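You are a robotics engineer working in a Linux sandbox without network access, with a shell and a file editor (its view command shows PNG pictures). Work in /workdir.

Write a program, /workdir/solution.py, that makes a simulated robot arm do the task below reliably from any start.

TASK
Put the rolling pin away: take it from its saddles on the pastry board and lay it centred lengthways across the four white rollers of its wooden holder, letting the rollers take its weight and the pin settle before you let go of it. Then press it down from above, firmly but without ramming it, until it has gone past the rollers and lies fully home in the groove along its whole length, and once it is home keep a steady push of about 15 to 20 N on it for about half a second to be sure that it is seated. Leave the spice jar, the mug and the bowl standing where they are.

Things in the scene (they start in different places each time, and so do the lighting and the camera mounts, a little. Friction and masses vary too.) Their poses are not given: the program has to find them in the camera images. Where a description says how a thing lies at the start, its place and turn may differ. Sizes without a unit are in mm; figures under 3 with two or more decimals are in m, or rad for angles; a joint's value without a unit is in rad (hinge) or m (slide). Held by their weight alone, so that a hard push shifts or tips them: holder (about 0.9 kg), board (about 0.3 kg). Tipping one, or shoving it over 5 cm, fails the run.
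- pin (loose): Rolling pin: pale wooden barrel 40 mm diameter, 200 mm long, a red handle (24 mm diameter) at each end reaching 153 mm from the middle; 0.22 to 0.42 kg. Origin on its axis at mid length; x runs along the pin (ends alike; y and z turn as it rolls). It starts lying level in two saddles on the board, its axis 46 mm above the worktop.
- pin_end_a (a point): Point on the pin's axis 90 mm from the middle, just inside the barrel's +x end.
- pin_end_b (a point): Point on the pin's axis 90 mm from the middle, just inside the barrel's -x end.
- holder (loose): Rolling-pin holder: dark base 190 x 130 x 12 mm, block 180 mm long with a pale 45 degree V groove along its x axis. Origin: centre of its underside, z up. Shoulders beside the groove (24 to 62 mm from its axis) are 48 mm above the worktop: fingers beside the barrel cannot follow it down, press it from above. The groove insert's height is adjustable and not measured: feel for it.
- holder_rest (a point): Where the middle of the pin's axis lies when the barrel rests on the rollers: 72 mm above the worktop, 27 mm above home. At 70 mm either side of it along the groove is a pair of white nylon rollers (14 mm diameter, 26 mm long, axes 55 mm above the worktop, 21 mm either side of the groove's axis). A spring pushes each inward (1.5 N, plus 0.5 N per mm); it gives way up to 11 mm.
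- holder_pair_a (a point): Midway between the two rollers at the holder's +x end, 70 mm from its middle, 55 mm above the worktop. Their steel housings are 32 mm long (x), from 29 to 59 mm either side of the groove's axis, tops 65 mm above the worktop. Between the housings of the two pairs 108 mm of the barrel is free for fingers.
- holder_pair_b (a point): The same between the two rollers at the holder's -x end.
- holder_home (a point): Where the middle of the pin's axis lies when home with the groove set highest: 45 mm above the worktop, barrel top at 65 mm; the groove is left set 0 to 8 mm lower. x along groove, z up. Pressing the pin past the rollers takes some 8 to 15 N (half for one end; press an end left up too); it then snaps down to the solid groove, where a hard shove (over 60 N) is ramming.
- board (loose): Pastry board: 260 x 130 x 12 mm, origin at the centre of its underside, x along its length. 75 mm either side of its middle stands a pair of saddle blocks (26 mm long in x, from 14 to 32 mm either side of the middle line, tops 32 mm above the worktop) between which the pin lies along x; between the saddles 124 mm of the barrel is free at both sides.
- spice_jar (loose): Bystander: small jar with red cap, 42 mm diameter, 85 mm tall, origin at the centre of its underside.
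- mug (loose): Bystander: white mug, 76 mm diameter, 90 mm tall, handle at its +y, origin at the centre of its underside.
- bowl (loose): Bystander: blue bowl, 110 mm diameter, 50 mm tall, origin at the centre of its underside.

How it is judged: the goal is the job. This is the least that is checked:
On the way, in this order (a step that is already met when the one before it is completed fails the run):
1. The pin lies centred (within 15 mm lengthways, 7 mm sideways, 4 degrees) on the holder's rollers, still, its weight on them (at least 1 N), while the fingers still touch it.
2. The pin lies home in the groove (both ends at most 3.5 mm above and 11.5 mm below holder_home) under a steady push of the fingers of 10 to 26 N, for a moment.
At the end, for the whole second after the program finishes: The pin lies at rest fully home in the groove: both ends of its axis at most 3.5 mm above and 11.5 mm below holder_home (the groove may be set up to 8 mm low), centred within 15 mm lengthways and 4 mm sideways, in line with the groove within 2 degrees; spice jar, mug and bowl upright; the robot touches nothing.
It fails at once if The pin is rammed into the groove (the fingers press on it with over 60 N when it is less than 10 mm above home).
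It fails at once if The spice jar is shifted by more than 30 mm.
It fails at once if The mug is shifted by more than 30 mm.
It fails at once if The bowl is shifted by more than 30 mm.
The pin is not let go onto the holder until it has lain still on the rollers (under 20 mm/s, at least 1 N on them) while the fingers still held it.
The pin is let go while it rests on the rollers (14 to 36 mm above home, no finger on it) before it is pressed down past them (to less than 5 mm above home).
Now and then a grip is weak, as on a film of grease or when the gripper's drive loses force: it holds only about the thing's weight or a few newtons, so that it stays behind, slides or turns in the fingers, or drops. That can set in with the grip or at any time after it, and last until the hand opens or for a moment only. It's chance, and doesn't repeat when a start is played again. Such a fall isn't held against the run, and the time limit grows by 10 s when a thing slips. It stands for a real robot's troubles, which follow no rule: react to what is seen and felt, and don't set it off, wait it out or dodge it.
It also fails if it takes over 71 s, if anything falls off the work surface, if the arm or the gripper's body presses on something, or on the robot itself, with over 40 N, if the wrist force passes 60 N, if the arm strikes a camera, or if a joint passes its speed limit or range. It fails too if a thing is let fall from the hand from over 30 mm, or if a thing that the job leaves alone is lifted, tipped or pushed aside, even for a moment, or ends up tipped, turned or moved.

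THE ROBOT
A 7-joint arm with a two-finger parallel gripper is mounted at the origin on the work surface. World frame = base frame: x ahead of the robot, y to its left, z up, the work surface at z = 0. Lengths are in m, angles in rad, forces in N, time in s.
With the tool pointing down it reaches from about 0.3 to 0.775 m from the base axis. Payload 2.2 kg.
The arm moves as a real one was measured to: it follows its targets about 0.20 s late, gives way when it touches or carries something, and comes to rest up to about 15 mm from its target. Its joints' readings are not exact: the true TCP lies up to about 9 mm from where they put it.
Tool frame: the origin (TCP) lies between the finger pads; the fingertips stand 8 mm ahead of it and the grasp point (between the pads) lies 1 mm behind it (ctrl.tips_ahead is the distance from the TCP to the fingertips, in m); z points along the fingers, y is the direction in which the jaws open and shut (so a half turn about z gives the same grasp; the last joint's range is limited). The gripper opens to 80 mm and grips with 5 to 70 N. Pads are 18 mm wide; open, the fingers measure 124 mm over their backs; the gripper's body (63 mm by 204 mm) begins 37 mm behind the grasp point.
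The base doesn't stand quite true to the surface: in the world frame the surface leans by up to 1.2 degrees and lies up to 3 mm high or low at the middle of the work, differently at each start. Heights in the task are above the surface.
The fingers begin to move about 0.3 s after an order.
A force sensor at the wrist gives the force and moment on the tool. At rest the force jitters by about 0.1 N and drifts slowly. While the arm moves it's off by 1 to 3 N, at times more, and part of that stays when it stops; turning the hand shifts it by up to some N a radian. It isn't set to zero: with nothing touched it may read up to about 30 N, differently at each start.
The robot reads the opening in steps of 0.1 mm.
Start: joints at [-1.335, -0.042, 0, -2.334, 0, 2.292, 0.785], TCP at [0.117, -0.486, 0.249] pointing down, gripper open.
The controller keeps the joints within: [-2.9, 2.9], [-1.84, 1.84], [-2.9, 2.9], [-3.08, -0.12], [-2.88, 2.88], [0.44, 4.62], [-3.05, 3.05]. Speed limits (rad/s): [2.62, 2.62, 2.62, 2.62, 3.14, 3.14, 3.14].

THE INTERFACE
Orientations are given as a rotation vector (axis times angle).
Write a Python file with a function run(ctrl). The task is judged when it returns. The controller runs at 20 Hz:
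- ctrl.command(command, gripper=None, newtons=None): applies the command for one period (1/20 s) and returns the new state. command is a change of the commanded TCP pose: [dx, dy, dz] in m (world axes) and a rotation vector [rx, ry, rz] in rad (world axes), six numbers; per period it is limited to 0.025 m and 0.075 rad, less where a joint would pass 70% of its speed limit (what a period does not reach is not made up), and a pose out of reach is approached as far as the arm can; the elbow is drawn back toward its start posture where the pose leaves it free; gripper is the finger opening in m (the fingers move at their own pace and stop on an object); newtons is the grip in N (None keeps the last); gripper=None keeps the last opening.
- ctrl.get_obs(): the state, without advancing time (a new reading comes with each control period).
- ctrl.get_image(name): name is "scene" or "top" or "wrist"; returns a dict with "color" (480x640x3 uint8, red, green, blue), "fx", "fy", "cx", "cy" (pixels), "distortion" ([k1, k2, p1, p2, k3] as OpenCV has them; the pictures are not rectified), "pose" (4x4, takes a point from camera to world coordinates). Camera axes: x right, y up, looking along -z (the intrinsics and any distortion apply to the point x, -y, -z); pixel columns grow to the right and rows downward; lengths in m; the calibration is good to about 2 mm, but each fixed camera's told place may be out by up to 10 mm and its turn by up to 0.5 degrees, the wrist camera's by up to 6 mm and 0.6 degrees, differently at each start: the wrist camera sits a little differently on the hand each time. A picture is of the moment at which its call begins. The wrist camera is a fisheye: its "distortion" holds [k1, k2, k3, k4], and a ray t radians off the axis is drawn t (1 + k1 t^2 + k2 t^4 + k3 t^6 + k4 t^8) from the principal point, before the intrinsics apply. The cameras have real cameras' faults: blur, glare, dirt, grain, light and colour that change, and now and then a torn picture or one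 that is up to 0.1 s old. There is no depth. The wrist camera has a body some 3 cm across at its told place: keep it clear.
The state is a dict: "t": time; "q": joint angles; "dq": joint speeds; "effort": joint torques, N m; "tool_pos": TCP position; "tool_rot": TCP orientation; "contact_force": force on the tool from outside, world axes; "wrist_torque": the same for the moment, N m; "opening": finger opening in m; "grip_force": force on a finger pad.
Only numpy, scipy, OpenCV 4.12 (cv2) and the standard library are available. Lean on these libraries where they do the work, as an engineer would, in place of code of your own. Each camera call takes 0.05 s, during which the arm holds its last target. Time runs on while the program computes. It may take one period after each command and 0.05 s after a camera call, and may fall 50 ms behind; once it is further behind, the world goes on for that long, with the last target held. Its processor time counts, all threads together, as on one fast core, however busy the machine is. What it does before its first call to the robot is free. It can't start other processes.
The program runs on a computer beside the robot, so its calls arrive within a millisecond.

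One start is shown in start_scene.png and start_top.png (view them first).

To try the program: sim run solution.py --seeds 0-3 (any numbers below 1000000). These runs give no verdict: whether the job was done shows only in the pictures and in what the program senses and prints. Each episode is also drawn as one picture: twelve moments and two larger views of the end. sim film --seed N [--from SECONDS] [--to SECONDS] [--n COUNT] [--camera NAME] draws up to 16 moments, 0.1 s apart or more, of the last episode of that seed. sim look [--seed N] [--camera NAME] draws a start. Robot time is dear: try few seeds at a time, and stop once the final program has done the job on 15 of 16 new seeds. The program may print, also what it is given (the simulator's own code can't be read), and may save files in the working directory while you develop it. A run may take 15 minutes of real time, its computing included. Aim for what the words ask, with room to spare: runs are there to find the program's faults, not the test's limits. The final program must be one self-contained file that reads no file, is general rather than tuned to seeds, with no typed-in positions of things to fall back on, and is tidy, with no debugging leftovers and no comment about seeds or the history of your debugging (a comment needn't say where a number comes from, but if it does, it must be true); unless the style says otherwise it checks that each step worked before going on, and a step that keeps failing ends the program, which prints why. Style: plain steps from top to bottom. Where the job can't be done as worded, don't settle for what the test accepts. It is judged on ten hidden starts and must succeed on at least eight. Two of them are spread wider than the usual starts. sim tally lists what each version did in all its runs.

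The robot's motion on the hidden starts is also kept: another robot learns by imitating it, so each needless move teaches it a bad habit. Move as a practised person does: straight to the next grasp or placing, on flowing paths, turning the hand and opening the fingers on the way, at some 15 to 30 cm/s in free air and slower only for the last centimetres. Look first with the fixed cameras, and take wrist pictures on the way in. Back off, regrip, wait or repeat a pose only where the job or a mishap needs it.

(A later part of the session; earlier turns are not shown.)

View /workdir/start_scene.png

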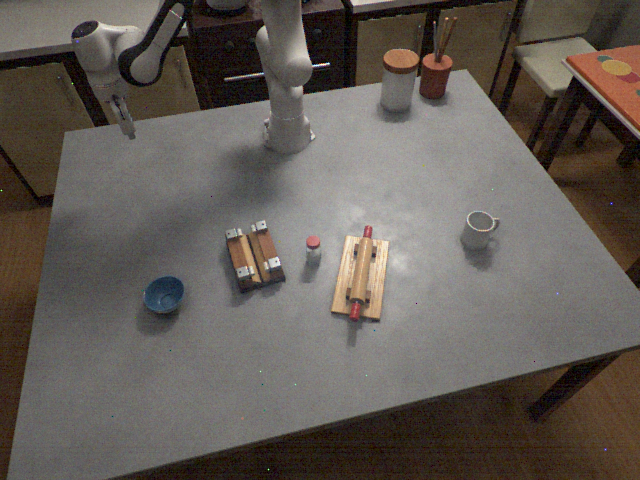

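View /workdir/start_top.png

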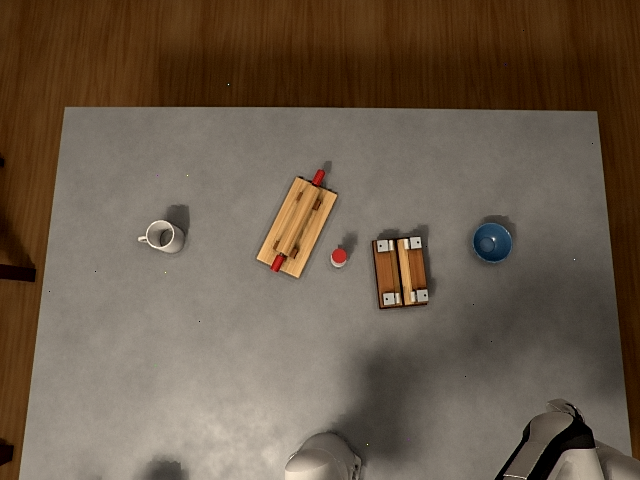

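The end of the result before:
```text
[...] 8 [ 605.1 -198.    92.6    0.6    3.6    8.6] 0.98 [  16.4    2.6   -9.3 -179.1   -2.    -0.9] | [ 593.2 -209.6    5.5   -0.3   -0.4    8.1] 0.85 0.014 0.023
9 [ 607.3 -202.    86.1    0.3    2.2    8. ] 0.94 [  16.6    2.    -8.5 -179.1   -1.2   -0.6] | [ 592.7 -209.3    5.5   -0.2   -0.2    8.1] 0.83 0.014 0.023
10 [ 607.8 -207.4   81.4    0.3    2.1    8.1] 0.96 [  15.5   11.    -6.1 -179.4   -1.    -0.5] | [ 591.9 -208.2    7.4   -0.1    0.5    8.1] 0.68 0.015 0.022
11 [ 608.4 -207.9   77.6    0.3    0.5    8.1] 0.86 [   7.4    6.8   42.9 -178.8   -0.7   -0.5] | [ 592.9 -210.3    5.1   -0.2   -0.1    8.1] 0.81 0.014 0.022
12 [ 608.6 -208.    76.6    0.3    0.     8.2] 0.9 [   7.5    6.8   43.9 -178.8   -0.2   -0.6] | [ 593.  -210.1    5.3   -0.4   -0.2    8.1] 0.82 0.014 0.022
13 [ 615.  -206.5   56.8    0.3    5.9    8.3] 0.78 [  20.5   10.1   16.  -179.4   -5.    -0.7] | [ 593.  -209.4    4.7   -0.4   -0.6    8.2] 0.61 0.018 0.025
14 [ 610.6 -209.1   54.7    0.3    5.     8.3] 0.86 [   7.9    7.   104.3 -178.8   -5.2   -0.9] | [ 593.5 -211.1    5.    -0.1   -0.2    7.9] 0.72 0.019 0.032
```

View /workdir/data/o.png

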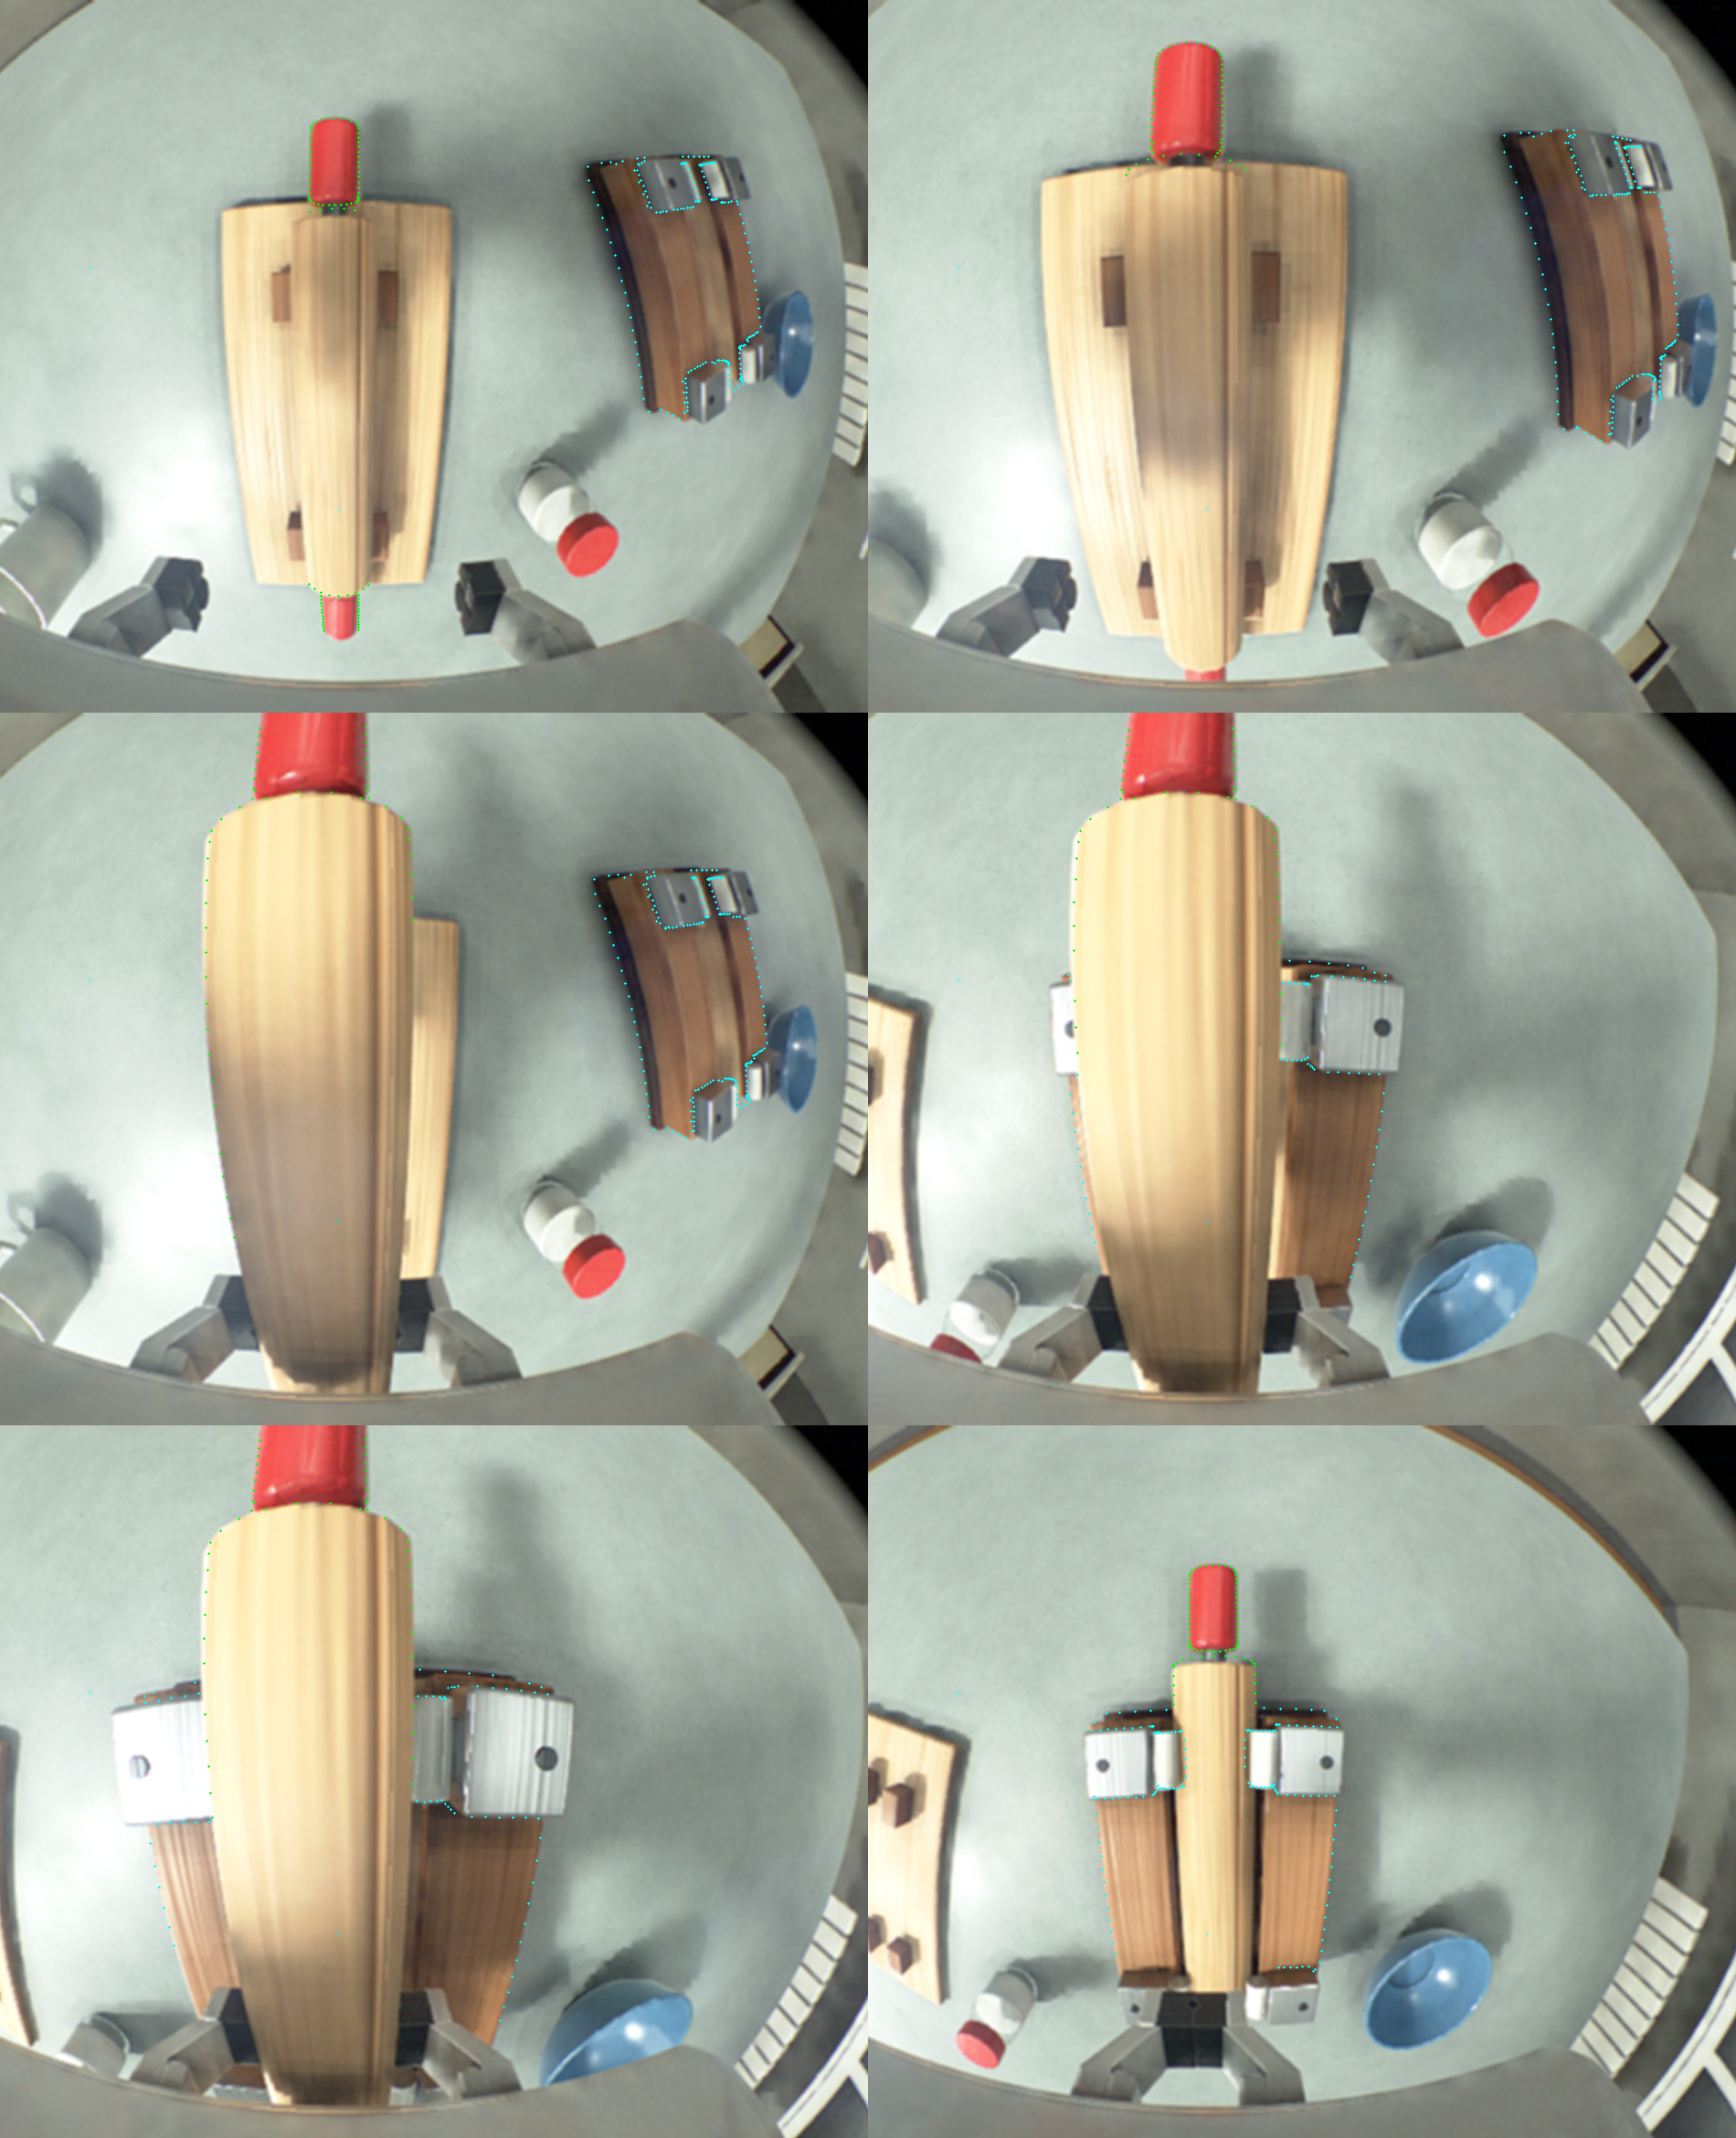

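```bash
cd /workdir; cat > dev/t2.py <<'E'
import sys,pickle,glob,time; sys.path.insert(0,'dev')
import p1 as S; from p1 import *; from draw import *
np.set_printoptions(suppress=True,linewidth=200)
d=pickle.load(open(glob.glob('data/probe_54*')[0],'rb'))
W=[(o,im) for n,o,im in d['ims'] if n=='wrist']
o,im=W[11]; pic=Picture(im,True)
h=pose((.593,-.210,.0052),(0,0,np.radians(8.1)))
xs=np.arange(.08,.17,.0001); ys=np.arange(-.03,.03,.0001); X,Y=np.meshgrid(xs,ys)
pic.rgb=im['color'].astype(np.float32)
a=np.exp(pic.log_colour(pic.project(apply(h,np.dstack([X+.015,Y,0*X+.072])))))-8
a=np.ascontiguousarray(a.astype(np.uint8))
for x in range(80,170,10): cv2.line(a,((x-80)*10,0),((x-80)*10,600),(0,0,255)); cv2.putText(a,str(x),((x-80)*10,12),0,.5,(0,0,0))
for y in(-20,-12,12,20): cv2.line(a,(0,300+y*10),(900,300+y*10),(0,0,255))
cv2.imwrite('data/o.png',a[:,:,::-1])
fs=sorted(glob.glob('data/cap_*'),key=lambda f:int(f.split('_')[1]))
PADS=[Box(BLACK,(-8.5,8.5),(40*s,48*s),(-9,8.5),step=2) for s in SIDES]
out=[];E=[]
for f in fs:
    d=pickle.load(open(f,'rb'));o=d['obs']
    for k in(0,1):
        pic=Picture(d['wrist'][k],True); tool=pose(o['tool_pos'],o['tool_rot'])
        T,s=fit_outline(pic,tool,PADS,[],(5,5,5,.4,.4,.4),(16,8,4,3)); print(six(relative(tool,T)),round(s,2),end=' '); E.append(six(relative(tool,T)))
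    print()
    out.append(overlay(S,pic,[(T,PADS,[],(0,255,0))],4)[1160:1460,740:1640])
print(np.mean(E,0),np.std(E,0))
cv2.imwrite('data/f.png',np.vstack([np.hstack(out[i:i+2]) for i in range(0,12,2)]))
E
python3 dev/t2.py
```

View /workdir/data/o.png

View /workdir/data/f.png

```text
[-0.9 -3.8 -2.9  0.1 -0.  -0.1] 0.81 [-0.9 -3.8 -2.9  0.1 -0.  -0.1] 0.78 
[-1.6  1.9 -4.   0.2 -0.  -0.2] 0.8 [-1.7  1.9 -4.   0.2 -0.  -0.2] 0.8 
[ 1.9  0.1 -4.2  0.2 -0.  -0.2] 0.82 [ 1.9  0.2 -4.2  0.2 -0.  -0.2] 0.82 
[ 5.1  1.1  1.  -0.  -0.  -0. ] 0.8 [ 5.1  1.1  1.  -0.  -0.  -0. ] 0.8 
[ 1.7  0.2  3.   0.1 -0.  -0.1] 0.79 [ 1.7  0.2  3.   0.1 -0.  -0.1] 0.79 
[-2.8  0.5 -1.4 -0.  -0.  -0. ] 0.79 [-2.8  0.5 -1.4 -0.  -0.  -0. ] 0.79 
[-0.  -2.2 -3.  -0.1 -0.   0.1] 0.82 [-0.  -2.2 -2.9 -0.1 -0.   0.1] 0.82 
[ 1.2 -1.7 -2.9  0.2 -0.  -0.2] 0.84 [ 1.2 -1.7 -3.   0.2 -0.  -0.2] 0.83 
[ 1.4  2.2 -3.6 -0.1 -0.   0. ] 0.78 [ 1.4  2.2 -3.6 -0.1 -0.   0. ] 0.77 
[ 1.7  2.  -5.9  0.1 -0.  -0.1] 0.74 [ 1.7  1.9 -5.9  0.1 -0.  -0.1] 0.76 
[-3.6  1.4  0.2 -0.1 -0.   0. ] 0.79 [-3.6  1.4  0.2 -0.1 -0.   0. ] 0.79 
[-2.5 -3.5  0.9  0.1 -0.  -0.1] 0.8 [-2.5 -3.5  0.9  0.1 -0.  -0.1] 0.8 
[ 0.12916667 -0.15       -1.9         0.05833333  0.         -0.075     ] [2.40112459 2.03899485 2.52850417 0.1114924  0.         0.09242114]
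```

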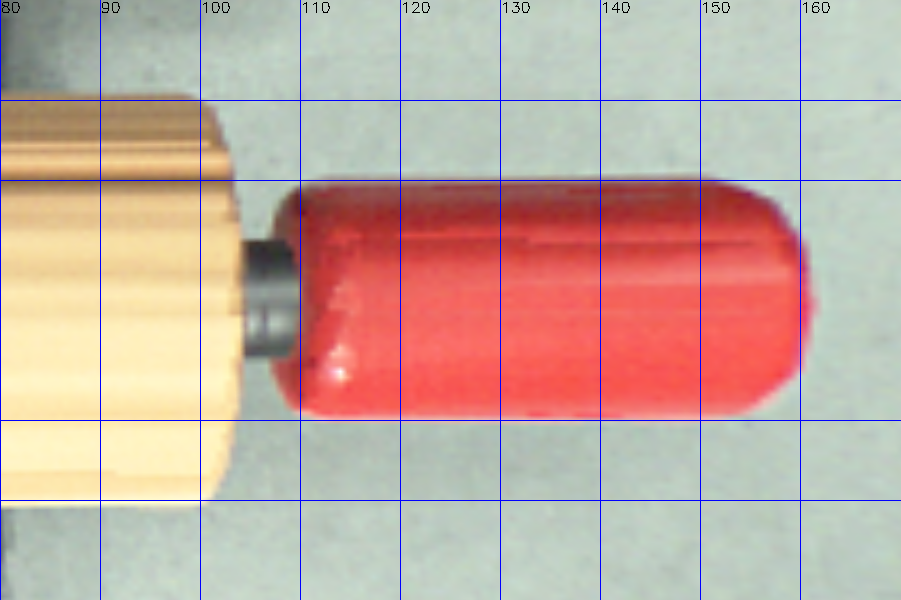

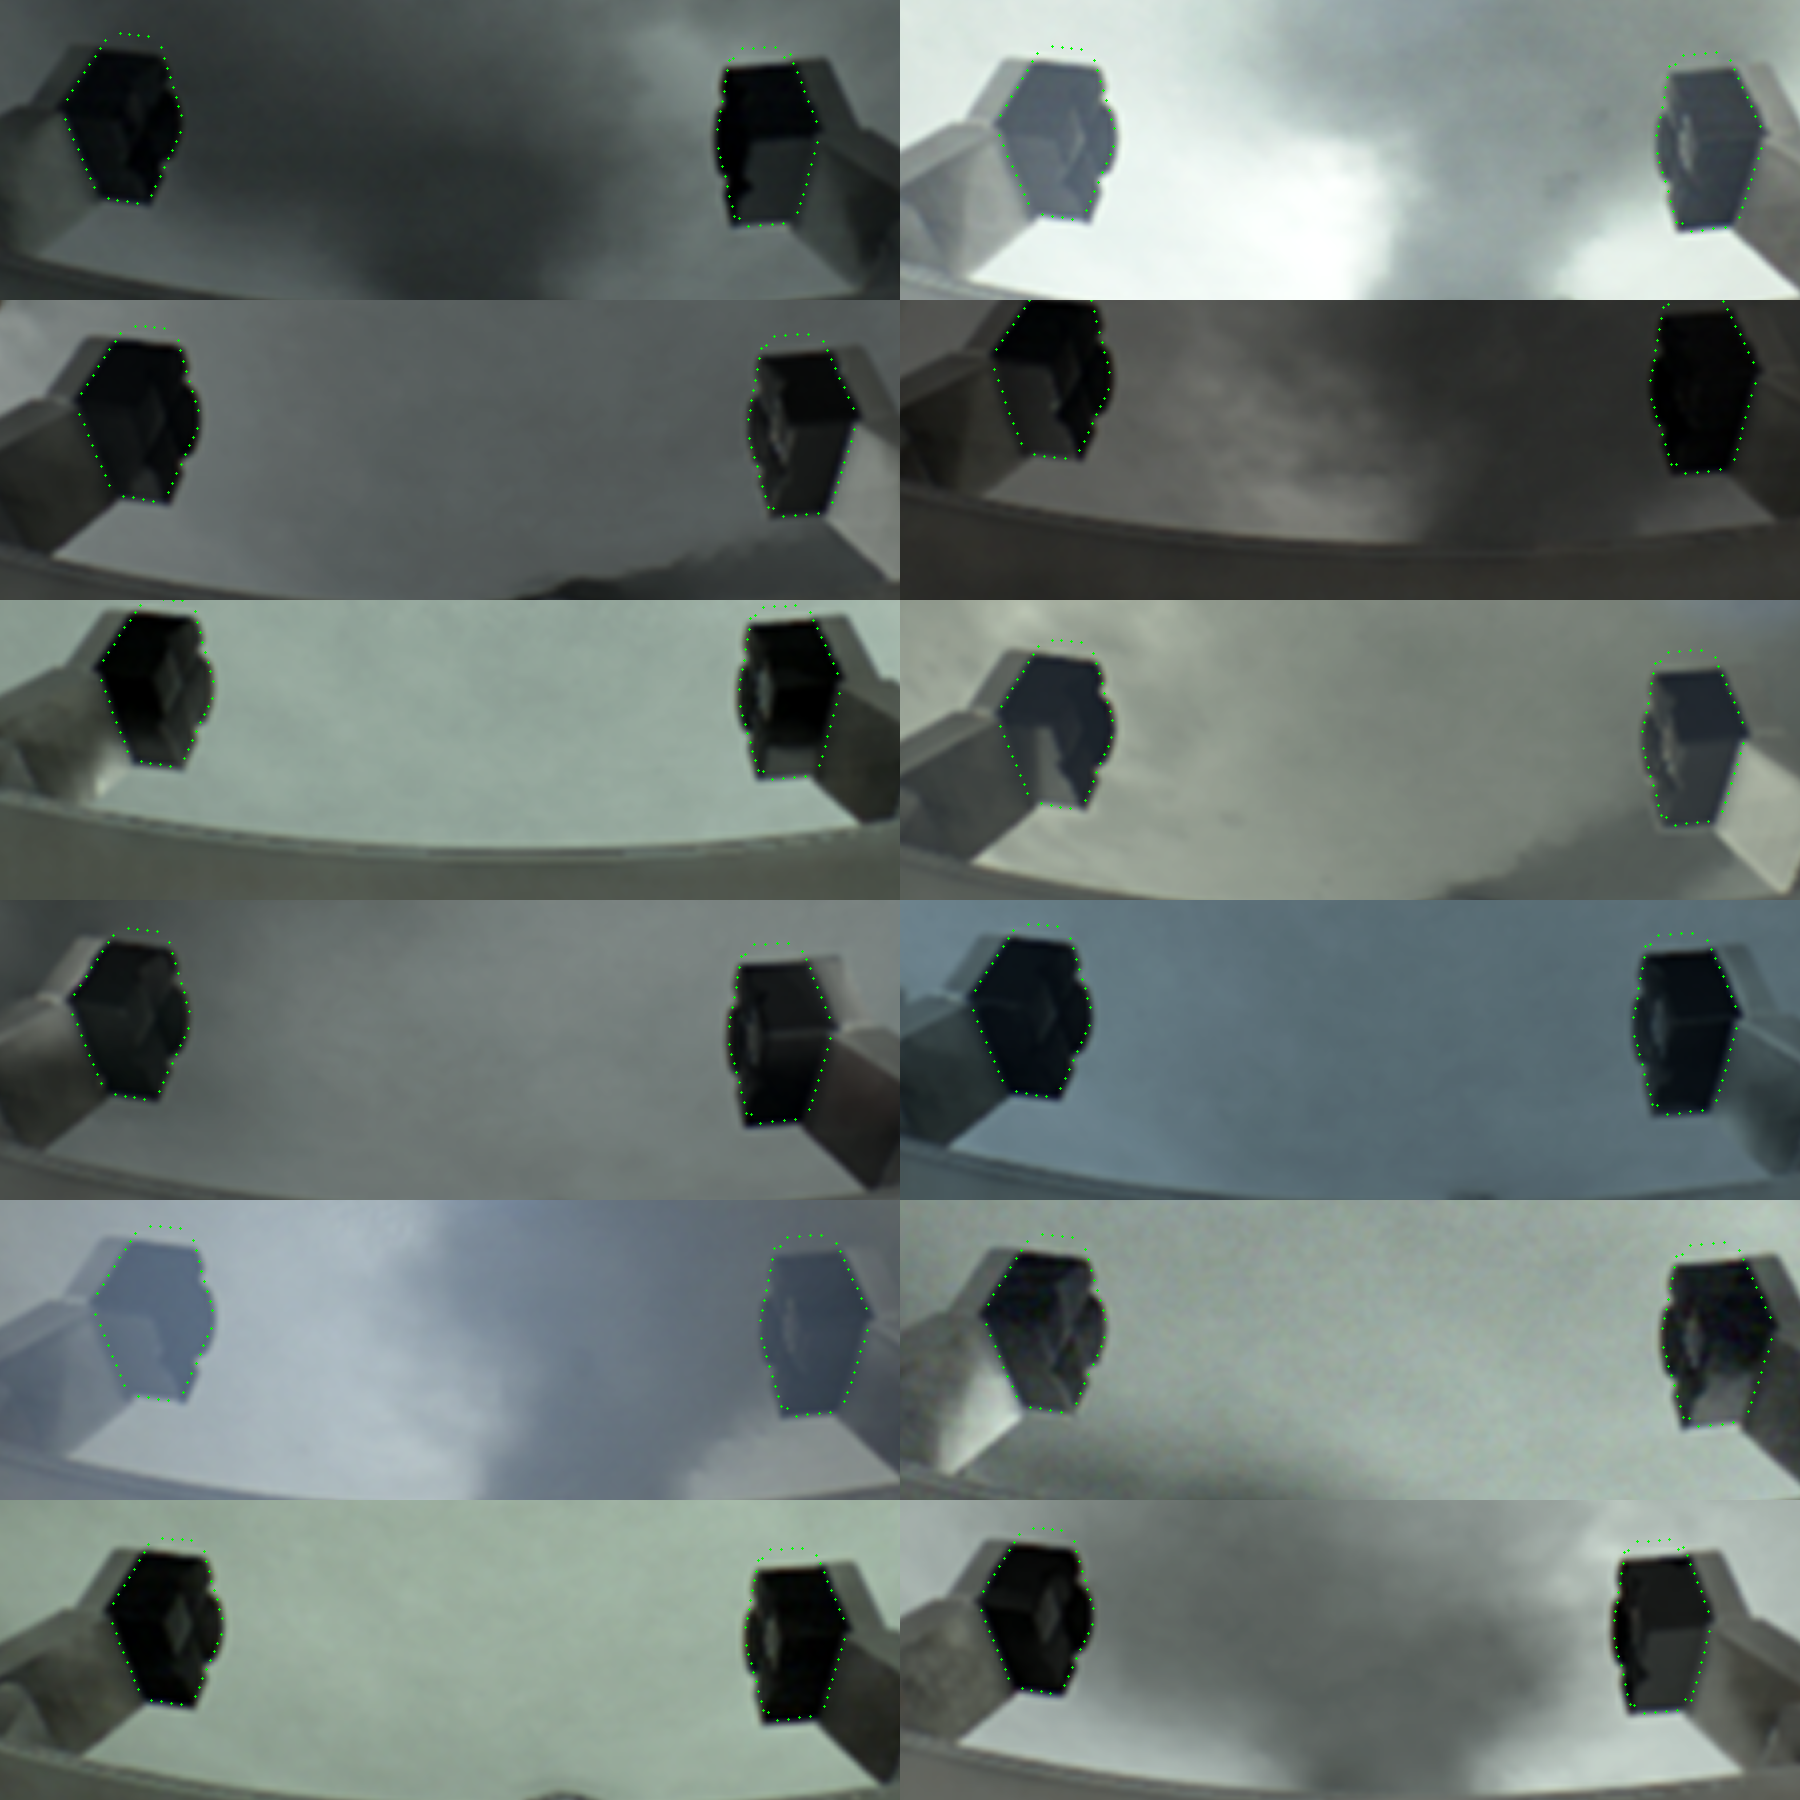

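```bash
cd /workdir; python3 - <<'E'
s=open('dev/p1.py').read()
s=s.replace("Rod(RED, (110 * s, 152 * s), 12, step=3)","Rod(RED, (110 * s, 151 * s), 12, step=3)")
s=s.replace('''def hand_solids(opening):''','''def pad_solids(opening):
    """The black finger pads, in the tool frame."""
    gap = opening / 2 / MM
    return [Box(BLACK, (-8, 8), (gap * s, (gap + 8) * s), (-7.5, 8), step=2) for s in SIDES]


def hand_solids(opening):''')
open('dev/p1.py','w').write(s)
E
cat > dev/p2.py <<'E'


# ---------------------------------------------------------------- finding things from afar

class Plan:
    """A picture redrawn as seen from straight above, true for things at the given height."""

    CELL = 3 * MM
    CORNER = np.array([0.06, -0.72])
    SHAPE = (280, 480)

    def __init__(self, picture, height):
        thinning = 8
        cells = np.indices([n // thinning + 1 for n in self.SHAPE]).transpose(1, 2, 0) * thinning
        pixels = picture.project(np.dstack([self.place(cells), np.full(cells.shape[:2], height)]))
        pixels = cv2.warpAffine(pixels, thinning * np.eye(2, 3), self.SHAPE[::-1])
        colour = cv2.GaussianBlur(picture.log_colour(pixels), (0, 0), 0.7)
        colour -= np.median(colour[::4, ::4], axis=(0, 1))
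        self.wood, self.red, self.bright = colour @ WOODNESS, colour @ REDNESS, colour @ BRIGHTNESS
        self.xy = self.place(np.indices(self.SHAPE).transpose(1, 2, 0))

    def place(self, cell):
        return self.CORNER + self.CELL * np.asarray(cell)

    def blobs(self, mask, smallest, largest):
        """Centres, in cells, of the patches whose area lies in the given range (square mm)."""
        mask = cv2.medianBlur(mask.astype(np.uint8), 3)
        _, _, stats, centres = cv2.connectedComponentsWithStats(mask)
        area = stats[:, cv2.CC_STAT_AREA] * (self.CELL / MM) ** 2
        return centres[(smallest < area) & (area < largest), ::-1]

    def red_blobs(self):
        return self.blobs(self.red > np.clip(0.3 * np.percentile(self.red, 99.9), 0.15, 0.3), 400, 3500)

    def covers(self, frame, half_x, half_y):
        local = (self.xy - frame[:2, 3]) @ frame[:2, :2]
        return (abs(local) < (half_x, half_y)).all(-1)


def level(position, heading):
    return pose(position, heading * UP)


def heading_of(frame):
    return np.arctan2(frame[1, 0], frame[0, 0])


def outward(frame, prefer=None):
    """The frame or its half turn: whichever points away from the base, or nearer the preferred
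    heading if the wrist can turn that far."""
    radial = np.arctan2(frame[1, 3], frame[0, 3])
    along = np.cos(heading_of(frame) - radial)
    if prefer is not None and abs(along) < 0.3:
        along = np.cos(heading_of(frame) - prefer)
    return frame if along > 0 else frame @ pose(rotvec=np.pi * UP)


def find_pin(picture, height):
    """Two red patches a pin's length apart with wood between them, or None."""
    plan = Plan(picture, height)
    best, most_wood = None, 0.12
    for a, b in itertools.combinations(plan.red_blobs(), 2):
        a_to_b = plan.place(b) - plan.place(a)
        misfit = abs(np.linalg.norm(a_to_b) / HANDLE_SPACING - 1)
        between = np.linspace(a, b, 30)[6:-6].round().astype(int)
        wood = min(0.3, np.percentile(plan.wood[tuple(between.T)], 20)) - misfit
        if misfit < 0.15 and wood > most_wood:
            best = level([*plan.place((a + b) / 2), height], np.arctan2(a_to_b[1], a_to_b[0]))
            most_wood = wood
    return None if best is None else outward(best)


def find_holder(picture, board):
    """Best match of the holder's wooden cross, refined on its outline, or None."""
    plan = Plan(picture, 52 * MM)
    wood = np.clip(plan.wood, 0, 0.7) * ~plan.covers(board, 0.16, 0.085)
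    wood *= np.linalg.norm(plan.xy, axis=-1) < REACH + 0.1
    wood = cv2.resize(wood, None, fx=0.5, fy=0.5, interpolation=cv2.INTER_AREA)
    half = 20
    grid = (np.indices((2 * half + 1,) * 2).transpose(1, 2, 0) - half) * 2 * plan.CELL
    matches = []
    for heading in np.radians(np.arange(-90, 90, 5)):
        x, y = abs(grid @ level(0, heading)[:2, :2]).transpose(2, 0, 1) / MM
        cross = ((x < 90) & (y < 62) & ((x < 54) | (y < 14))).astype(np.float32)
        _, score, _, (column, row) = cv2.minMaxLoc(cv2.matchTemplate(wood, cross, cv2.TM_CCOEFF))
        matches.append((score / np.sqrt(cross.sum()), 2 * (row + half) + 0.5, 2 * (column + half) + 0.5, heading))
    _, row, column, heading = max(matches)
    holder, share = fit_outline(picture, level([*plan.place((row, column)), 0], heading), HOLDER, [],
                                (15, 15, 0, 0, 0, 10), (8, 5, 3))
    return outward(holder) if share > 0.5 else None


def find_bystanders(picture, board, holder):
    """Centre, radius and height of the jar, the bowl and the mug."""
    plan = Plan(picture, 85 * MM)
    jars = [cell for cell in plan.red_blobs()
            if abs((plan.place(cell) - board[:2, 3]) @ board[:2, 1]) > 55 * MM]
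    found = [(plan.place(cell), 22 * MM, 85 * MM) for cell in jars]

    # The mug shows as a thin bright ring, away from all that is coloured.
    coloured = cv2.dilate(cv2.medianBlur((abs(plan.wood) > 0.3).astype(np.uint8), 5), np.ones((5, 5)))
    lines = np.minimum(0.15, cv2.morphologyEx(plan.bright, cv2.MORPH_TOPHAT, np.ones((7, 7))))
    lines *= (coloured == 0) & ~plan.covers(holder, 0.1, 0.07) & (np.linalg.norm(plan.xy, axis=-1) > 0.25)
    radius = np.hypot(*(np.indices((37, 37)) - 18)) * plan.CELL / MM
    ring, beside = abs(radius - 36.5) < 3, abs(abs(radius - 36.5) - 11) < 3
    score = cv2.filter2D(lines, -1, ring / ring.sum() - beside / beside.sum())
    mug = plan.place(np.unravel_index(score.argmax(), score.shape))
    found += [(mug, 42 * MM, 90 * MM), (mug, 68 * MM, 75 * MM)]     # the second allows for its handle

    plan = Plan(picture, 45 * MM)
    return found + [(plan.place(cell), 55 * MM, 50 * MM) for cell in plan.blobs(plan.wood < -0.3, 5000, 16000)]
E
sed -i 's/^import cv2$/import itertools\n\nimport cv2/; s/^CARRY_HEIGHT = 150 \* MM/&\nREACH = 0.76/' dev/p1.py
cat dev/p1.py dev/p2.py > dev/p12.py
cat > dev/t3.py <<'E'
import sys,pickle,glob,time; sys.path.insert(0,'dev')
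import p12 as S; from p12 import *; from draw import *
np.set_printoptions(suppress=True,linewidth=200)
fs=sorted(glob.glob('data/cap_*'),key=lambda f:int(f.split('_')[1]))[int(sys.argv[1]):]
out=[];E=[]
for f in fs:
    d=pickle.load(open(f,'rb'));o=d['obs']
    pic=Picture(d['wrist'][0],True); tool=pose(o['tool_pos'],o['tool_rot'])
    T,s=fit_outline(pic,tool,pad_solids(o['opening']),[],(5,5,5,.4,.4,.4),(16,8,4,3)); E.append([*six(relative(tool,T)),s])
    for n in('top','scene'):
        t=time.time();pic=Picture(d[n][0]); pin=find_pin(pic,.046)
        if pin is None: print(f,n,'nopin'); out.append(np.zeros((260,480,3),np.uint8)); continue
        h=find_holder(pic,pin)
        B=find_bystanders(pic,pin,h if h is not None else pose()); t=time.time()-t
        print(f[9:12],n[0],six(pin)[[0,1,5]],None if h is None else six(h)[[0,1,5]],[tuple(np.round(b[0]*1e3).astype(int).tolist()) for b in B if b[2]!=.075],round(t,2),end=' ')
        im=pic.rgb.astype(np.uint8)[:,:,::-1].copy()
        for c,r,z in B:
            cv2.polylines(im,[pic.project(np.c_[c+r*np.c_[np.cos(ROUND),np.sin(ROUND)],0*ROUND+z]).round().astype(np.int32)],True,(0,255,0))
        if h is not None:
            for u in pic.project(apply(h,visible_outline(pic,h,HOLDER,[])[0])): im[int(u[1]+.5),int(u[0]+.5)]=(0,255,255)
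        out.append(im[110:370,80:560])
    print()
print(np.mean(E,0),np.std(E,0),np.min(E,0))
cv2.imwrite('data/f.png',np.vstack([np.hstack(out[i:i+4]) for i in range(0,len(out)//4*4,4)]))
E
python3 dev/t3.py 0
```

View /workdir/data/f.png

```text
0_4 t [ 531.2 -273.5   14.3] [444.2 241.4  -3.6] [(591, -28), (477, 423), (523, -418)] 0.08 0_4 s [ 540.7 -287.5   14.2] [455.3 227.2  -3.8] [(611, -42), (486, 411), (536, -429)] 0.08 
1_4 t [563.8  80.5 -15.6] [ 596.2 -202.1    7.9] [(461, -46), (513, 372), (528, -369)] 0.07 1_4 s [530.5  87.4 -15.9] [ 577.4 -200.9    8.3] [(441, -42), (480, 381), (507, -367)] 0.07 
2_6 t [ 489.2 -298.1   -0.4] [630.3  90.3 -12.2] [(93, -477), (628, -37), (522, 426), (596, -430)] 0.07 2_6 s [ 491.1 -291.5    0. ] [631.1  93.3 -10.7] [(167, -33), (636, -33), (522, 429), (600, -421)] 0.08 
3_6 t [ 517.2 -268.   -23.2] [520.5 165.4 -17.2] [(679, 1), (525, 411), (511, -427)] 0.07 3_6 s [ 518.6 -273.8  -22.2] [516.  160.  -15.7] [(639, 78), (685, -3), (510, 411), (518, -436)] 0.08 
4_6 t [537.1 291.   -5.6] [ 602.4 -200.6  -12. ] [(606, 37), (540, 429), (590, -399)] 0.07 4_6 s [519.3 296.5  -5.1] [ 597.5 -202.6  -11.4] [(604, 37), (525, 441), (583, -404)] 0.07 
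5_6 t [484.5 267.2   4.9] [ 581.  -146.5  -16.2] [(607, 29), (537, 411), (530, -367)] 0.07 5_6 s [464.  274.4   4.9] [ 573.5 -138.6  -16.4] [(601, 36), (516, 420), (524, -354)] 0.07 
6_6 t [516.5 210.7  20.8] [643.6 -82.7  -5.1] [(507, 8), (519, 396), (491, -416)] 0.08 6_6 s [528.5 206.6  20.5] [657.1 -83.6  -4.4] [(527, 5), (534, 396), (495, -415)] 0.08 
7_6 t [ 542.6 -223.   -37.9] [492.7 260.5  12. ] [(577, -35), (552, 438), (494, -377)] 0.07 7_6 s [ 532.4 -212.9  -38.3] [484.4 272.3  12.3] [(574, -28), (540, 456), (488, -369)] 0.07 
8_6 t [ 556.3 -127.1   10.7] [512.4 286.   15. ] [(485, 205), (658, 48), (672, 351), (588, -394)] 0.08 8_6 s [ 537.3 -125.    10.7] None [(629, 314), (650, 50), (657, 357), (574, -389)] 0.09 
9_6 t [508.6 154.3  12.8] [ 586.7 -169.9   -6.5] [(97, -624), (637, 41), (474, 444), (522, -395)] 0.07 9_6 s [505.4 156.6  12.8] [ 591.  -167.8   -6. ] [(646, 43), (471, 450), (524, -392)] 0.07 
10_ t [512.8 132.5 -41.2] [ 562.9 -225.5  -14.1] [(495, -50), (501, 408), (504, -419)] 0.08 10_ s [516.  127.5 -41.4] [ 565.6 -232.5  -13.8] [(507, -59), (504, 402), (500, -430)] 0.08 
11_ t [525.9 103.1   0.1] [ 583.2 -271.5   12.5] [(66, -568), (92, -618), (91, -570), (603, -18), (519, 375), (566, -442)] 0.08 11_ s [522.3 113.3  -0.3] [ 589.7 -263.4   12.7] [(612, -8), (513, 390), (572, -434)] 0.07 
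[-1.10833333 -0.35833333 -2.83333333  0.05833333  0.         -0.01666667  0.78640153] [2.58600668 1.91461847 2.59561596 0.09537936 0.         0.08975275 0.04819665] [-5.2        -3.7        -6.4        -0.1        -0.         -0.1         0.71794872]
```

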